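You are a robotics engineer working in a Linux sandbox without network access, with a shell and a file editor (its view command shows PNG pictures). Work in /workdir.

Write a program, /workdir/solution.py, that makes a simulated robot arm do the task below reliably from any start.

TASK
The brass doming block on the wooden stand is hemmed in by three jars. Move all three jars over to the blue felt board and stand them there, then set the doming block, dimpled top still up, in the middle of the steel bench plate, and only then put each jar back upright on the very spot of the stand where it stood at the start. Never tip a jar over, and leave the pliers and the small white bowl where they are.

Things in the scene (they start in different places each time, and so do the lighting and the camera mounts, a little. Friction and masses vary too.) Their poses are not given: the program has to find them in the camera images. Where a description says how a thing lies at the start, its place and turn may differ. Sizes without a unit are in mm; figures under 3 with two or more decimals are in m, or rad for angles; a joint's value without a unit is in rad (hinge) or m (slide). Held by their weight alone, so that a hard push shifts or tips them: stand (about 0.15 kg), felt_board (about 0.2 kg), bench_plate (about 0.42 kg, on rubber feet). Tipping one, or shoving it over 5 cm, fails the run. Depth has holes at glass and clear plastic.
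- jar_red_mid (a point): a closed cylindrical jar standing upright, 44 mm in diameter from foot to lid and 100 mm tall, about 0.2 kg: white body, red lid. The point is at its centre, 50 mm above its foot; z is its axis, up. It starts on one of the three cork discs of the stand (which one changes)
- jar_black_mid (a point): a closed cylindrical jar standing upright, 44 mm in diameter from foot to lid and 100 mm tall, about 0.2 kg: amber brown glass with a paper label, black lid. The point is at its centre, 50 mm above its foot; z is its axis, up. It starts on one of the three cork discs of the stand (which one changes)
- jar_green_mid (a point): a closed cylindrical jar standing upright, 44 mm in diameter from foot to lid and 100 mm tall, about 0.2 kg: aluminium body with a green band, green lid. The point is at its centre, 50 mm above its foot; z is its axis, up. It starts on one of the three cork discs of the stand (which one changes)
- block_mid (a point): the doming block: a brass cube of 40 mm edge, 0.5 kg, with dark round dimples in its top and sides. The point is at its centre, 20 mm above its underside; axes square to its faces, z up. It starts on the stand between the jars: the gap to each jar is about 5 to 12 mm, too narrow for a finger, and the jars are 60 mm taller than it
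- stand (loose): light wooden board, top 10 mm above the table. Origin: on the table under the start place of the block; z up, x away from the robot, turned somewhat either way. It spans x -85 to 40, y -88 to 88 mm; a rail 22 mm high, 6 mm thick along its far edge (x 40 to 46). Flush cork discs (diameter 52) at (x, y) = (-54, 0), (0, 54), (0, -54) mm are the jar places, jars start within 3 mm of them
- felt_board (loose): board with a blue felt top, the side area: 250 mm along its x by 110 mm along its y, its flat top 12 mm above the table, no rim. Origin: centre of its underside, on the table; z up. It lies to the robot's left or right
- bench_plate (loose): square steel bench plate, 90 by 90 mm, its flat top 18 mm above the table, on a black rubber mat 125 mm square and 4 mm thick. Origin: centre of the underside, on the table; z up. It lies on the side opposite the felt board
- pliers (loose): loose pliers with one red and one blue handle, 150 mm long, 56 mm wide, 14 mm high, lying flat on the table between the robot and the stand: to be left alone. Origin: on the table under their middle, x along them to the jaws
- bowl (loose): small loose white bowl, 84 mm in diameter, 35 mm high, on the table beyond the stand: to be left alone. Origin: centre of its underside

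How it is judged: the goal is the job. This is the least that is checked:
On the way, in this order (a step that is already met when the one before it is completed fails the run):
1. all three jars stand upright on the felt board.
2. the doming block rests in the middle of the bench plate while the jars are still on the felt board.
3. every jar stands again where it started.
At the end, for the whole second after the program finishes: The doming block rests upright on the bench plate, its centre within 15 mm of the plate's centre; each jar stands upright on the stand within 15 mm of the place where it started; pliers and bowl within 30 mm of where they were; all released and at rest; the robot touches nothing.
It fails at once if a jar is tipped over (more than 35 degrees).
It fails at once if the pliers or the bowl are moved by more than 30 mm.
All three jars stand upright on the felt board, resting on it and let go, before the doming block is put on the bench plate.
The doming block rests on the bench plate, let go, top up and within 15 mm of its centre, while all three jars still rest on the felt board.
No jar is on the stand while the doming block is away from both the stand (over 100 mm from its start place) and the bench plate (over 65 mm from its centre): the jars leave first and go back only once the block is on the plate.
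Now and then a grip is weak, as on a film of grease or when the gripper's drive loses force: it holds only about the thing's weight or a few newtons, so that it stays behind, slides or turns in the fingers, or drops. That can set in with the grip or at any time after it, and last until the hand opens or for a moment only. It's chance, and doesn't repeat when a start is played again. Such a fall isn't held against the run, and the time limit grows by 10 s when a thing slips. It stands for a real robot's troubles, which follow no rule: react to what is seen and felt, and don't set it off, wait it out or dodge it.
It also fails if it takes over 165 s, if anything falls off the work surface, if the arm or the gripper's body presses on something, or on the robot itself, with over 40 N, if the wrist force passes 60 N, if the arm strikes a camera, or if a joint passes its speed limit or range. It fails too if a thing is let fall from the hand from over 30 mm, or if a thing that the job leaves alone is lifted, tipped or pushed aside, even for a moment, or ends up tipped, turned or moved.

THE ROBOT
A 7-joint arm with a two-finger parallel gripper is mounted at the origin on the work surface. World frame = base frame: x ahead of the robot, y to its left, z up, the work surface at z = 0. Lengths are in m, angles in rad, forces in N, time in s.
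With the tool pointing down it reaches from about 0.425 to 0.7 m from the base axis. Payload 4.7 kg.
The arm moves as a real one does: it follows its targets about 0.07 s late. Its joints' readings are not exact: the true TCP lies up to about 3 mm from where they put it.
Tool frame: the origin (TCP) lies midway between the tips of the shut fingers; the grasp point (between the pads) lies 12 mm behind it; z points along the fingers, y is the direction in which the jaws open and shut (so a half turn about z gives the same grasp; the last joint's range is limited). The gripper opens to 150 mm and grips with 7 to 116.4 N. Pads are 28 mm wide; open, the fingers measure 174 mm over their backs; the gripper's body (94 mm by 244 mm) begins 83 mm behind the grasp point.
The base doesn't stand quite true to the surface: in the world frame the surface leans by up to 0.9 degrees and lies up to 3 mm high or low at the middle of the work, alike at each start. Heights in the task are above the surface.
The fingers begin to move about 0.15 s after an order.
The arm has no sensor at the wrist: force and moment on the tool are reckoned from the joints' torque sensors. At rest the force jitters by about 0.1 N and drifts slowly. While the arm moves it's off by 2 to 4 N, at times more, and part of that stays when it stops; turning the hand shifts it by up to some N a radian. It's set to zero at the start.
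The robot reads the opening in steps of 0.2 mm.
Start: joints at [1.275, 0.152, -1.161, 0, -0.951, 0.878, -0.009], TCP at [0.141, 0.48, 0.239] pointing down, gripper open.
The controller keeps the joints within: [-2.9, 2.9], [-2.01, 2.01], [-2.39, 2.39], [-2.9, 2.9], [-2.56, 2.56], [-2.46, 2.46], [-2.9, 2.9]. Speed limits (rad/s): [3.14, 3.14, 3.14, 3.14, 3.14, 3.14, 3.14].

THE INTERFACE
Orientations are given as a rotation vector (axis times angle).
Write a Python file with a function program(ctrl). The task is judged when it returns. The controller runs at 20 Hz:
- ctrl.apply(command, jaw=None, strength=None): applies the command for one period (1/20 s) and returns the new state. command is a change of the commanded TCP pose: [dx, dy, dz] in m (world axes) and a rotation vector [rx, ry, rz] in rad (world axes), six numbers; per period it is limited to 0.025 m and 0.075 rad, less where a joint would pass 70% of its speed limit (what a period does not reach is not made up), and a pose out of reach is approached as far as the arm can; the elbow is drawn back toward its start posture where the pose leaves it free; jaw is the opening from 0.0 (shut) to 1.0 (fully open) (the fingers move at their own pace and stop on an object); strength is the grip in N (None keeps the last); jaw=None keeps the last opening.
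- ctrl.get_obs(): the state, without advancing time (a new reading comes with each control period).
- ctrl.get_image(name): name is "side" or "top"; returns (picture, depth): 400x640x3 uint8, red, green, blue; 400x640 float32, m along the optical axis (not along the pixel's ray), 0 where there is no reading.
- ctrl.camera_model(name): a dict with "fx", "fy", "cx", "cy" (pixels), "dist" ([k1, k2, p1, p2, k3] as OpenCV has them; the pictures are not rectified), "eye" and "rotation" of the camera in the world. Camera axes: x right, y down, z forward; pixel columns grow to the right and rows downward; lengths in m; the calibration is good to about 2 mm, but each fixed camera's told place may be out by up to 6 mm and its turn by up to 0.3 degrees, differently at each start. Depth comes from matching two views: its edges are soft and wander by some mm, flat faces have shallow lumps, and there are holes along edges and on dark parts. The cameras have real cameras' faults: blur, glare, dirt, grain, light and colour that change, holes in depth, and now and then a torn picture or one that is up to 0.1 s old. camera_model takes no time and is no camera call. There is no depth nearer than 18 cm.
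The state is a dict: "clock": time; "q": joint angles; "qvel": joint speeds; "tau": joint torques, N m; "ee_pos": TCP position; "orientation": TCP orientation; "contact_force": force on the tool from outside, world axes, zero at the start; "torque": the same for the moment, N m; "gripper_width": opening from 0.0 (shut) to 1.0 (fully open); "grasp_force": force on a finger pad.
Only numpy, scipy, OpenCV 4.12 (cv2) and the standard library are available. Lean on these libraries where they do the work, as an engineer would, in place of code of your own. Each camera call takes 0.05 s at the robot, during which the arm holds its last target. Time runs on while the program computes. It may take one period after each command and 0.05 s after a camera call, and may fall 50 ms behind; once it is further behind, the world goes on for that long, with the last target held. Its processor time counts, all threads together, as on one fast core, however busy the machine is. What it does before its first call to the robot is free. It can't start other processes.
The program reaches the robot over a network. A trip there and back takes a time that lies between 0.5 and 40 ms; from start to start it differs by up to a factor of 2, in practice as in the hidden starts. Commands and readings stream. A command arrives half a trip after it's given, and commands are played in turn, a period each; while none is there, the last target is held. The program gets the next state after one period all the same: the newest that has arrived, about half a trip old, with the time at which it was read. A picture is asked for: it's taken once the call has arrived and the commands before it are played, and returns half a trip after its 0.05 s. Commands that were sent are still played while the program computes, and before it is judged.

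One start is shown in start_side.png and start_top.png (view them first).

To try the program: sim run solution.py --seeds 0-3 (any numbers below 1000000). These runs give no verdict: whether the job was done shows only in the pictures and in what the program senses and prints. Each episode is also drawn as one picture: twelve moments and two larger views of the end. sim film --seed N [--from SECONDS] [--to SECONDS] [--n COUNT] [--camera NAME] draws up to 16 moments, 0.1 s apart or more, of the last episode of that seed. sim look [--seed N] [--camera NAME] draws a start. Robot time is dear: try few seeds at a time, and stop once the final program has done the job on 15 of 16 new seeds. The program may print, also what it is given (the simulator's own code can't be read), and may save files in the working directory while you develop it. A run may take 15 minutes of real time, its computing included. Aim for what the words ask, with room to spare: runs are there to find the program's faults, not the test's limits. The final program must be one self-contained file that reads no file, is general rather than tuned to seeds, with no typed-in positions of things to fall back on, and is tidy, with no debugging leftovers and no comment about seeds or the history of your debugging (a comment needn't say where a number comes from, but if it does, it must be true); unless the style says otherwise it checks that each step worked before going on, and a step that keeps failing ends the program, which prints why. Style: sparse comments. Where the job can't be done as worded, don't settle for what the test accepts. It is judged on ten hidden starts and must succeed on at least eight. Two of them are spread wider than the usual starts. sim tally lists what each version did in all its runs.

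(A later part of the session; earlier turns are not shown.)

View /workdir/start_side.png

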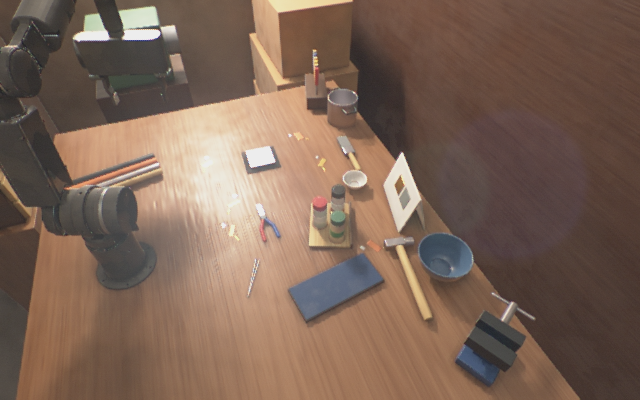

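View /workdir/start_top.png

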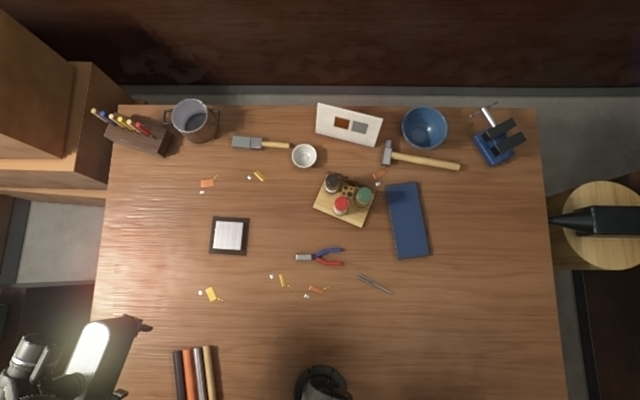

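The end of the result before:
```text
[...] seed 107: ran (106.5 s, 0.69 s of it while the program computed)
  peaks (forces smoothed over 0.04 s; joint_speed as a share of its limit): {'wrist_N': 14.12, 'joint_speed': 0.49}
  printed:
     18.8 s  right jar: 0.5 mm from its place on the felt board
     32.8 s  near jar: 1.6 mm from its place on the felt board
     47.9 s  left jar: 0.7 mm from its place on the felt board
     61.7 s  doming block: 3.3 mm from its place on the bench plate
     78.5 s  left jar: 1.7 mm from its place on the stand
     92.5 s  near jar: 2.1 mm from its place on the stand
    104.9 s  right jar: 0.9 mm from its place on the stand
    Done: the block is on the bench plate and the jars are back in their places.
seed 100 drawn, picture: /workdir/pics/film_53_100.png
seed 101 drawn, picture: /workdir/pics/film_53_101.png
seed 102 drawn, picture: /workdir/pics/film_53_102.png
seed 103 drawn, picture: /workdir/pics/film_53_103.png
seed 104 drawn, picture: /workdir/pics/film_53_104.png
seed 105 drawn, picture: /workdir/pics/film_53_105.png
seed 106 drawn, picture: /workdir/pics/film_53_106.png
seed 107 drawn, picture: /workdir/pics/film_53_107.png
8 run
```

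```bash
cd /workdir; sim run solution.py --seeds 108-115 | grep -v 'place on the felt'; python3 - <<'E'
import cv2,glob,numpy as np
for k,ss in enumerate((range(100,108),range(108,116))):
    T=[]
    for s in ss:
        im=cv2.imread(sorted(glob.glob(f'pics/film_*_{s}.png'))[-1])
        a=cv2.resize(im[55:195,70:230],(400,350),interpolation=cv2.INTER_CUBIC)
        b=cv2.resize(im[785:1065,740:1060],(400,350),interpolation=cv2.INTER_CUBIC)
        cv2.putText(a,str(s),(5,20),0,.7,(0,255,255),2);T.append(np.hstack([a,b]))
    cv2.imwrite(f'v{k}.png',np.vstack([np.hstack(T[i:i+2]) for i in range(0,8,2)]))
E
```

View /workdir/v0.png

View /workdir/v1.png

```text
seed 108: ran (96.85 s, 0.59 s of it while the program computed)
  peaks (forces smoothed over 0.04 s; joint_speed as a share of its limit): {'wrist_N': 15.21, 'joint_speed': 0.49}
  printed:
     56.8 s  doming block: 2.8 mm from its place on the bench plate
     71.8 s  left jar: 1.2 mm from its place on the stand
     84.2 s  near jar: 1.0 mm from its place on the stand
     95.2 s  right jar: 1.6 mm from its place on the stand
    Done: the block is on the bench plate and the jars are back in their places.
seed 109: ran (99.93 s, 0.62 s of it while the program computed)
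  peaks (forces smoothed over 0.04 s; joint_speed as a share of its limit): {'wrist_N': 13.29, 'joint_speed': 0.49}
  printed:
     58.7 s  doming block: 3.2 mm from its place on the bench plate
     74.0 s  right jar: 1.0 mm from its place on the stand
     87.1 s  near jar: 1.1 mm from its place on the stand
     98.3 s  left jar: 1.0 mm from its place on the stand
    Done: the block is on the bench plate and the jars are back in their places.
seed 110: ran (99.52 s, 0.45 s of it while the program computed)
  peaks (forces smoothed over 0.04 s; joint_speed as a share of its limit): {'wrist_N': 14.21, 'joint_speed': 0.49}
  printed:
     58.0 s  doming block: 2.3 mm from its place on the bench plate
     73.7 s  right jar: 1.4 mm from its place on the stand
     86.5 s  near jar: 3.1 mm from its place on the stand
     97.9 s  left jar: 1.3 mm from its place on the stand
    Done: the block is on the bench plate and the jars are back in their places.
seed 111: ran (106.09 s, 0.53 s of it while the program computed)
  peaks (forces smoothed over 0.04 s; joint_speed as a share of its limit): {'wrist_N': 14.33, 'joint_speed': 0.49}
  printed:
     61.4 s  doming block: 4.7 mm from its place on the bench plate
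     78.8 s  left jar: 2.1 mm from its place on the stand
     92.4 s  near jar: 2.2 mm from its place on the stand
    104.5 s  right jar: 1.2 mm from its place on the stand
    Done: the block is on the bench plate and the jars are back in their places.
seed 112: ran (101.83 s, 0.53 s of it while the program computed)
  peaks (forces smoothed over 0.04 s; joint_speed as a share of its limit): {'wrist_N': 13.7, 'joint_speed': 0.49}
  printed:
     59.3 s  doming block: 1.7 mm from its place on the bench plate
     75.6 s  right jar: 1.2 mm from its place on the stand
     88.6 s  near jar: 1.9 mm from its place on the stand
    100.2 s  left jar: 0.9 mm from its place on the stand
    Done: the block is on the bench plate and the jars are back in their places.
seed 113: ran (105.29 s, 0.6 s of it while the program computed)
  peaks (forces smoothed over 0.04 s; joint_speed as a share of its limit): {'wrist_N': 13.41, 'joint_speed': 0.49}
  printed:
     61.0 s  doming block: 4.8 mm from its place on the bench plate
     78.0 s  left jar: 0.9 mm from its place on the stand
     91.5 s  near jar: 0.4 mm from its place on the stand
    103.6 s  right jar: 0.9 mm from its place on the stand
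    Done: the block is on the bench plate and the jars are back in their places.
seed 114: ran (106.21 s, 0.53 s of it while the program computed)
  peaks (forces smoothed over 0.04 s; joint_speed as a share of its limit): {'wrist_N': 13.79, 'joint_speed': 0.49}
  printed:
     61.7 s  doming block: 3.2 mm from its place on the bench plate
     78.8 s  right jar: 2.5 mm from its place on the stand
     92.4 s  near jar: 2.1 mm from its place on the stand
    104.7 s  left jar: 1.6 mm from its place on the stand
    Done: the block is on the bench plate and the jars are back in their places.
seed 115: ran (95.23 s, 0.54 s of it while the program computed)
  peaks (forces smoothed over 0.04 s; joint_speed as a share of its limit): {'wrist_N': 14.42, 'joint_speed': 0.49}
  printed:
     55.7 s  doming block: 1.7 mm from its place on the bench plate
     70.3 s  left jar: 0.4 mm from its place on the stand
     82.7 s  near jar: 1.8 mm from its place on the stand
     93.6 s  right jar: 2.1 mm from its place on the stand
    Done: the block is on the bench plate and the jars are back in their places.
seed 108 drawn, picture: /workdir/pics/film_61_108.png
seed 109 drawn, picture: /workdir/pics/film_61_109.png
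seed 110 drawn, picture: /workdir/pics/film_61_110.png
seed 111 drawn, picture: /workdir/pics/film_61_111.png
seed 112 drawn, picture: /workdir/pics/film_61_112.png
seed 113 drawn, picture: /workdir/pics/film_61_113.png
seed 114 drawn, picture: /workdir/pics/film_61_114.png
seed 115 drawn, picture: /workdir/pics/film_61_115.png
8 run
```

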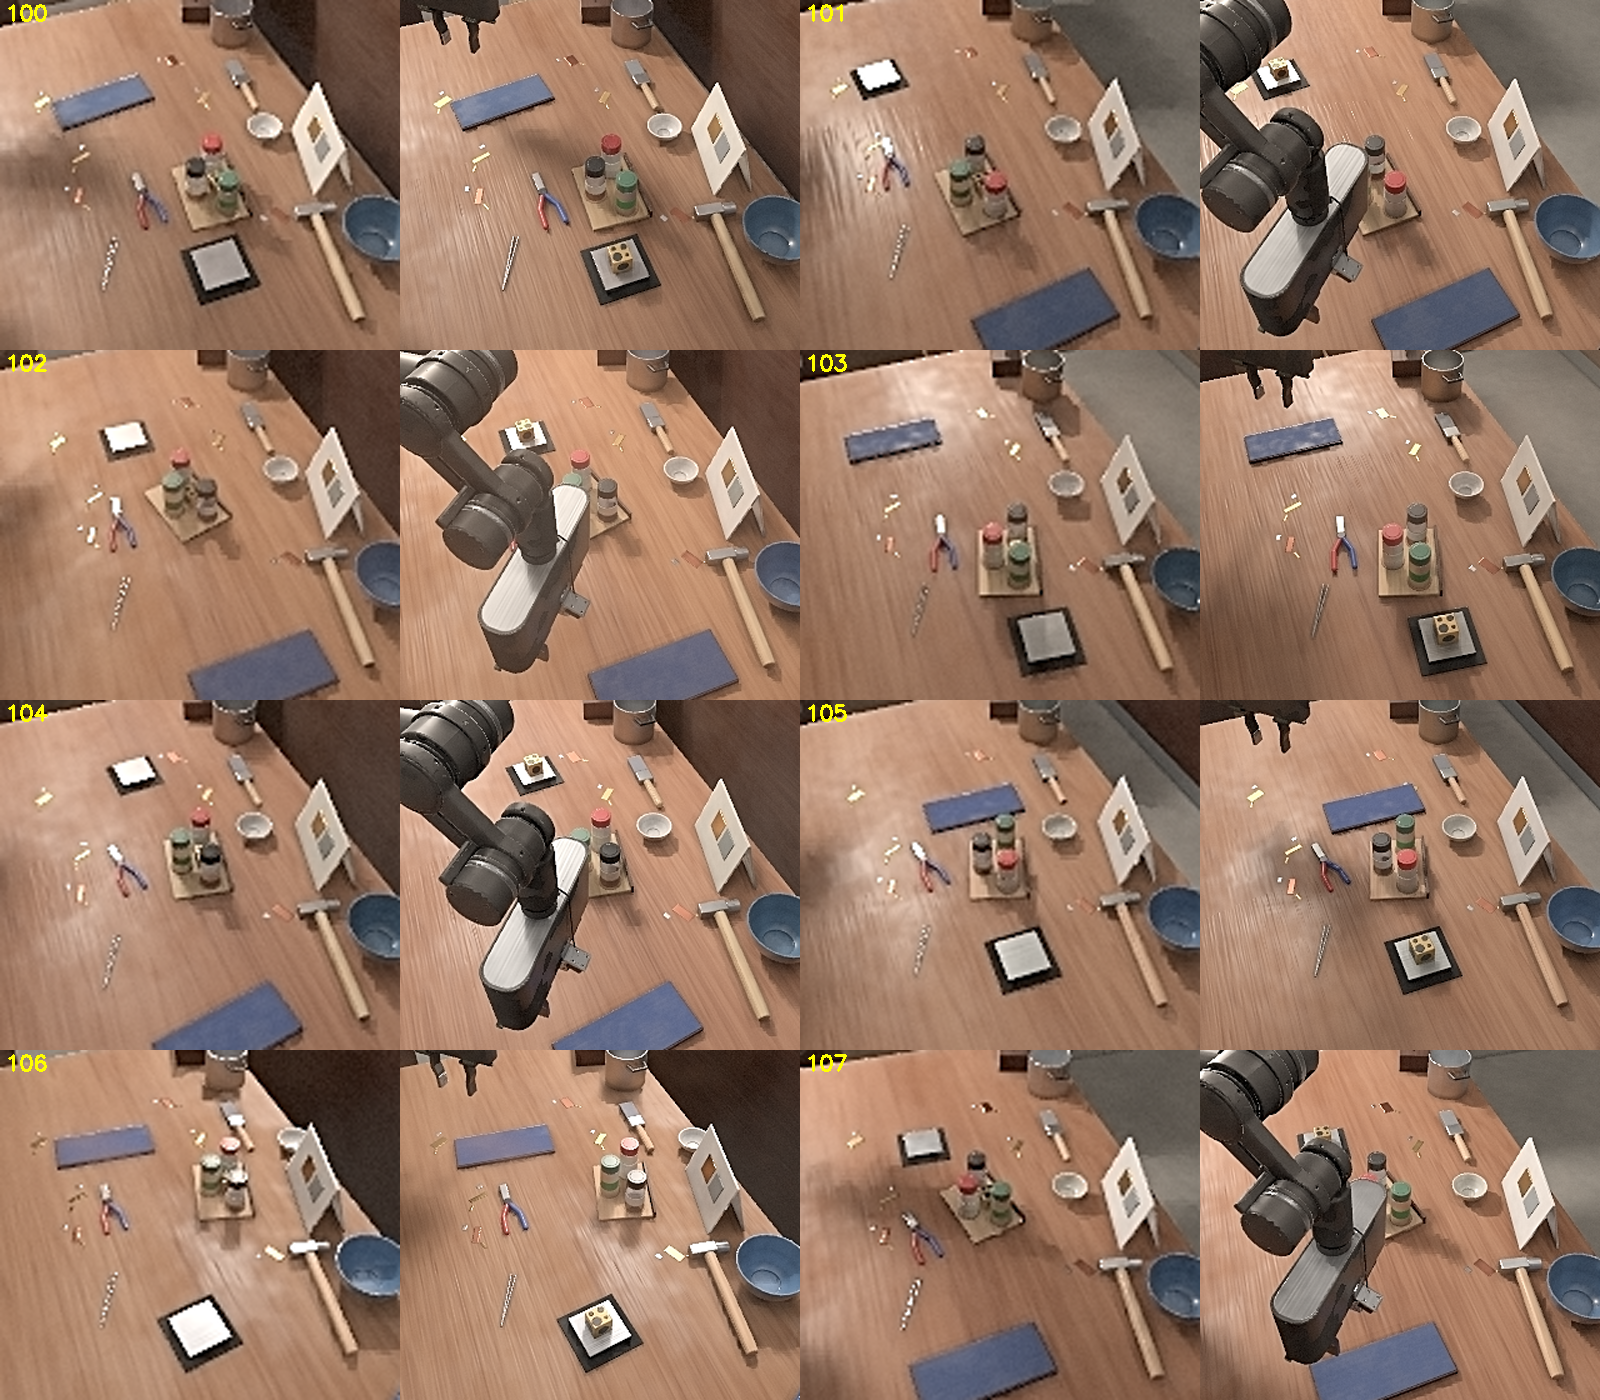

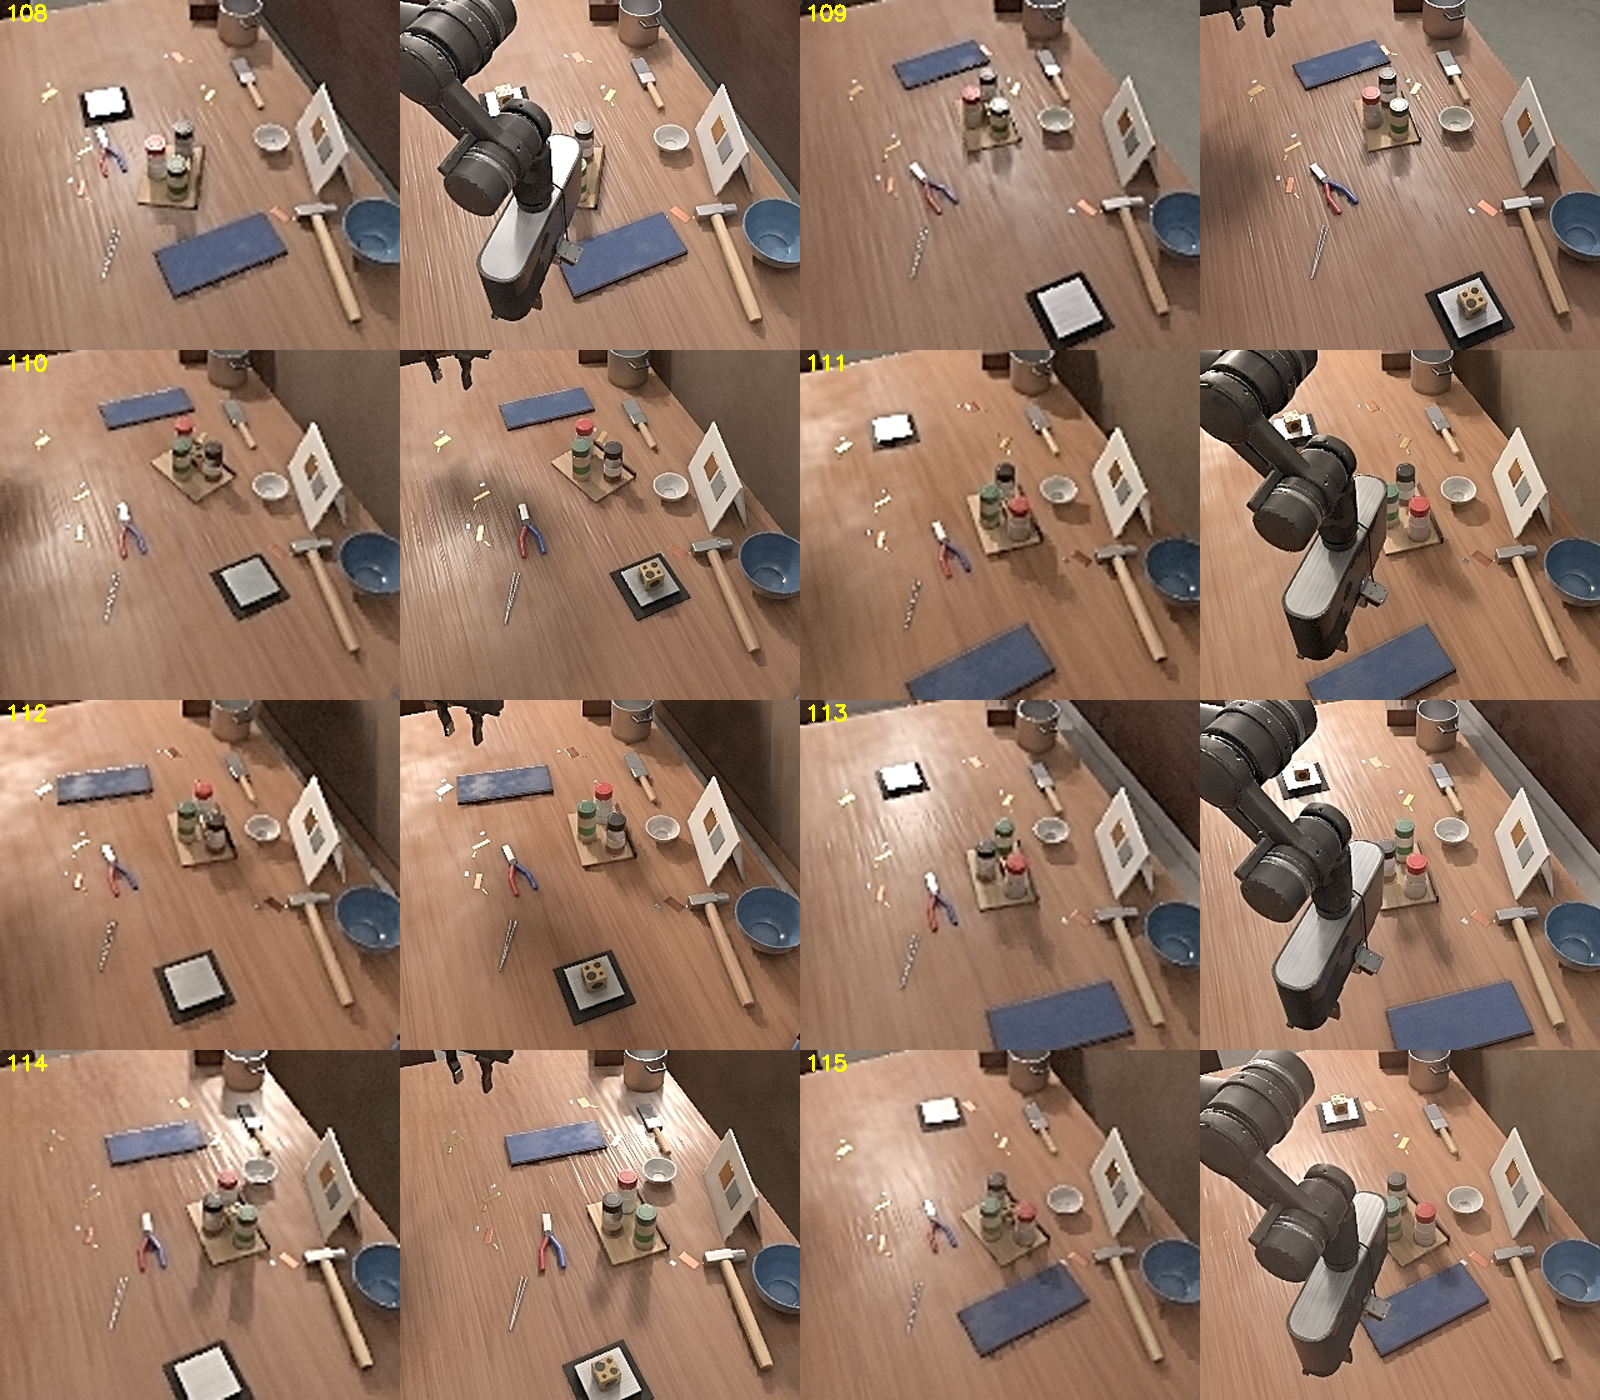

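```bash
cd /workdir; python3 - <<'E'
import cv2,glob,numpy as np
T=[cv2.resize(cv2.imread(sorted(glob.glob(f'pics/film_*_{s}.png'))[-1])[820:1060,150:450],None,fx=1.5,fy=1.5,interpolation=cv2.INTER_CUBIC) for s in (101,102,104,107,108,111,113,115)]
cv2.imwrite('v0.png',np.vstack([np.hstack(T[:4]),np.hstack(T[4:])]))
E
sim tally | tail -30; grep -n '#' solution.py; sed -n '/^class Job/,$p' solution.py | head -80; mkdir -p dev; mv a*.py bl.py cap*.py dev.py devtail.py ex*.py lg.py off.py per.py ?tail.py v.py o*.txt v[123].png dev/; rm -rf data __pycache__; ls
```

View /workdir/v0.png

```text
version 1, cap.py: 4 runs, on seeds 0-3; peak wrist force 4 N, highest fall 0 mm, largest shift of a thing to be left alone 0 mm
version 2, cap2.py: 1 runs, on seeds 2; peak wrist force 5 N, highest fall 0 mm, largest shift of a thing to be left alone 0 mm
version 3, cap3.py: 2 runs, on seeds 4-5; peak wrist force 5 N, highest fall 0 mm, largest shift of a thing to be left alone 0 mm
version 4, dev.py: 2 runs, on seeds 4-5; peak wrist force 14 N, highest fall 0 mm, largest shift of a thing to be left alone 368 mm
version 5, dev.py: 4 runs, on seeds 2-5; peak wrist force 15 N, highest fall 0 mm, largest shift of a thing to be left alone 4 mm
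version 6, per.py: 24 runs, on seeds 10-33; peak wrist force 4 N, highest fall 0 mm, largest shift of a thing to be left alone 0 mm
version 7, dev.py: 2 runs, on seeds 6-7; peak wrist force 15 N, highest fall 25 mm, largest shift of a thing to be left alone 207 mm
version 8, per.py: 1 runs, on seeds 20; peak wrist force 6 N, highest fall 0 mm, largest shift of a thing to be left alone 0 mm
version 9, dev.py: 4 runs, on seeds 11,14,20,27; peak wrist force 15 N, highest fall 0 mm, largest shift of a thing to be left alone 3 mm
version 10, dev.py: 1 runs, on seeds 7; peak wrist force 15 N, highest fall 0 mm, largest shift of a thing to be left alone 2 mm
version 11, solution.py as it stands: 16 runs, on seeds 100-115; peak wrist force 16 N, highest fall 0 mm, largest shift of a thing to be left alone 4 mm
30:# Things are held by their top and carried with more room below than that: one that slides is
31:# never dragged, it leaves the fingers after a short way and the opening shows it.
class Job:
    def __init__(self, ctrl):
        self.top, self.side = Camera(ctrl, "top"), Camera(ctrl, "side")
        self.arm = Arm(ctrl)
        self.releases = []
        retry(self.survey)
        self.calibrate()

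    def survey(self):
        view = self.top.look(7)
        lids, origin, yaw = find_stand(find_lids(self.top, view))
        self.jars = [Thing(f"{name} jar", xy, top, JAR_HEIGHT, 2 * JAR_RADIUS, JAR_RADIUS, 45.0)
                     for name, (xy, top) in zip(("left", "near", "right"), lids)]
        self.block = Thing("doming block", origin, STAND_TOP + BLOCK_EDGE, BLOCK_EDGE, BLOCK_EDGE,
                           BLOCK_EDGE / np.sqrt(2), 85.0, yaw)
        self.stand = Board(origin + turn(yaw) @ [-0.0195, 0], yaw, (0.131, 0.176))
        self.rail = Board(origin + turn(yaw) @ [0.043, 0], yaw, (0.006, 0.176))
        self.felt = find_board(self.top, view, "felt board", FELT_SIZE, FELT_TOP, 0.0)
        self.plate = find_board(self.top, view, "bench plate", PLATE_SIZE, PLATE_TOP, 0.004)

        height = ndimage.median_filter(np.nan_to_num(view[..., 2]), 3)
        raised = in_work_area(view) & (height > 0.006)
        for board, margin in ((self.stand, 0.022), (self.felt, 0.010), (self.plate, 0.025)):
            raised[raised] = board.distance(view[raised][:, :2]) > margin
        raised = ndimage.binary_opening(raised, np.ones((2, 2)))
        self.free = in_work_area(view) & ~(raised & (height > 0.020))
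        self.clutter = np.c_[view[raised][:, :2], height[raised]]
        self.clutter = self.clutter[(self.clutter[:, 2] < 0.2) & (np.hypot(*self.clutter[:, :2].T) > 0.25)]

    def calibrate(self):
        """The side camera sees both the jars and the hand, which ties the top camera to the arm."""
        jars = retry(lambda: jar_shift(self.side.look(5), self.jars))
        spot = self.stand.xy * min(1.0, 0.62 / np.linalg.norm(self.stand.xy))
        facing = azimuth(spot - self.side.eye[:2])
        self.arm.jaw = (2 * JAR_RADIUS + 2 * JAW_MARGIN) / JAW_SPAN
        shots = []
        for yaw in (facing + 0.6, facing - 0.6):
            self.arm.swing(np.r_[spot, TRAVEL_HEIGHT + 0.015], yaw)
            self.arm.settle(0.002)
            cloud = self.side.cloud(3)
            self.arm.wait(1)
            shots.append((cloud, self.arm.obs["ee_pos"], self.arm.rotation()))
        hand = hand_shift(shots)
        if np.linalg.norm(hand) > 0.025 or np.linalg.norm(jars) > 0.035:
            raise Failure("the cameras and the arm disagree")
        self.offset = jars - hand[:2]
        self.slope = (self.top.plane[:2] + self.side.plane[:2]) / 2
        self.level = self.side.surface(spot) - hand[2] - spot @ self.slope

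    def to_robot(self, xy, height):
        xy = xy + self.offset
        return np.concatenate([xy, (xy @ self.slope + self.level + height)[..., None]], axis=-1)

    def aim(self, xy):
        """A place corrected by how the hand and the camera differed where things were let go nearby."""
        near = [(hand - seen, np.linalg.norm(seen - xy)) for hand, seen in self.releases]
        near = [(error, 1 / (gap + 0.005)) for error, gap in near if gap < 0.15] + [(np.zeros(2), 10.0)]
        errors, weights = zip(*near)
        return xy + np.average(errors, axis=0, weights=weights)

    def obstacles(self, moved):
        parts = [self.clutter, self.rail.points(RAIL_TOP)]
        if moved is not self.block:
            parts.append(self.plate.points(PLATE_TOP))
        return np.vstack(parts + [thing.points() for thing in self.jars + [self.block] if thing is not moved])

    def step_aside(self):
        """Swing the arm out of the top camera's view of the things and boards on its side."""
        side = np.sign(self.arm.pose[1])
        if abs(azimuth(self.arm.pose) - azimuth(self.stand.xy)) < 0.2:
            side = np.sign(self.felt.xy[1] - self.plate.xy[1])
        outermost = max(side * azimuth(thing.xy) for thing in self.jars + [self.block])
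        outermost = max(outermost, side * azimuth(self.arm.pose), 0.2)
        angle = side * min(outermost + 0.55, 1.45)
        self.arm.swing(self.to_robot(turn(angle) @ [0.5, 0], TRAVEL_HEIGHT + 0.02), angle)
        self.arm.wait(3)

    def observe(self, moved):
        """Find all things again. Only the one that was handled may have gone far."""
        self.step_aside()
dev
pics
solution.py
start_side.png
start_top.png
v0.png
```

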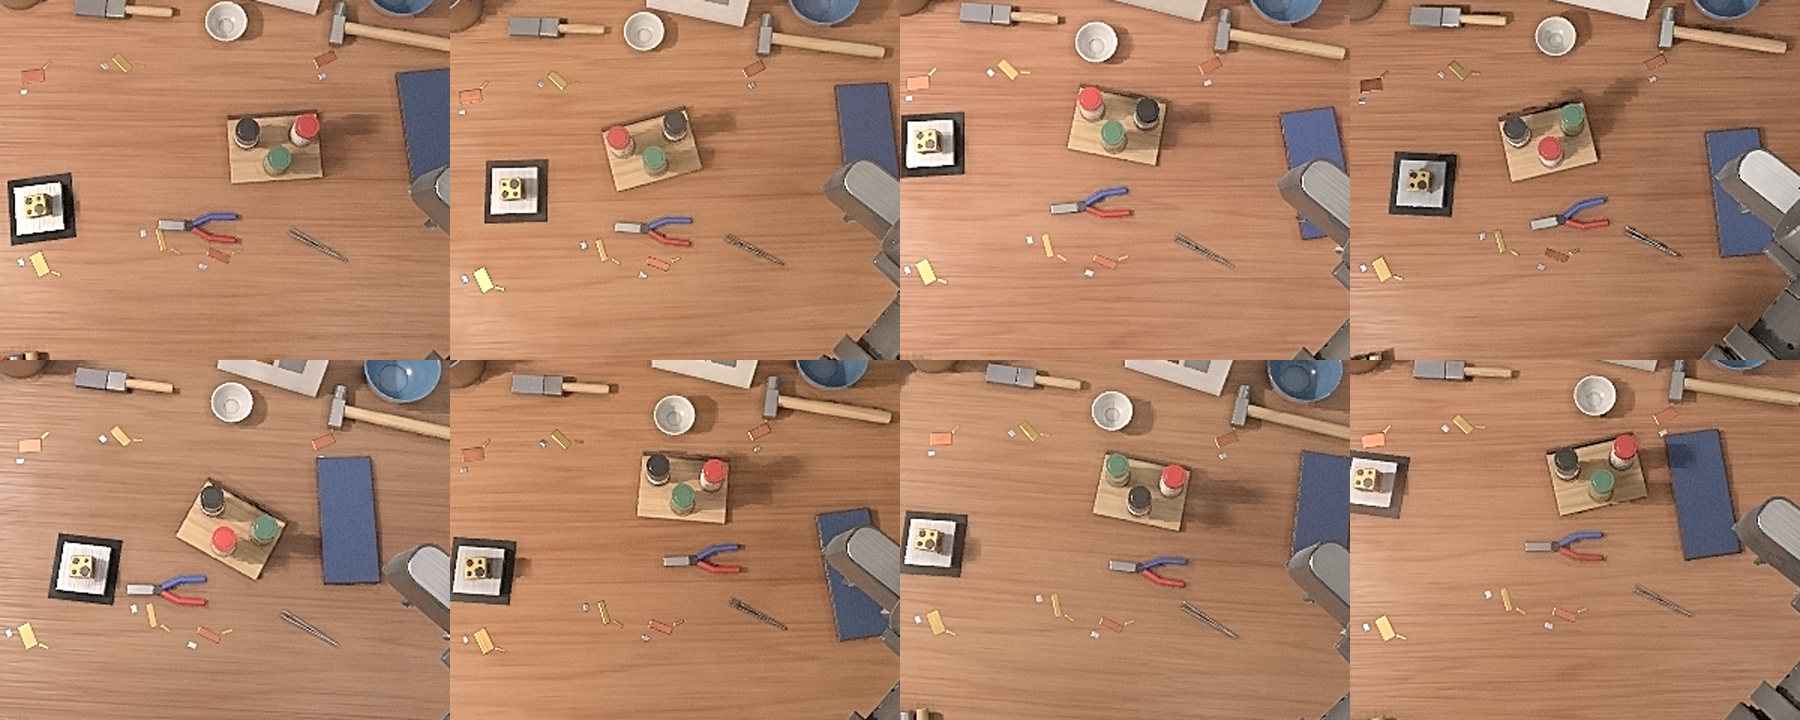

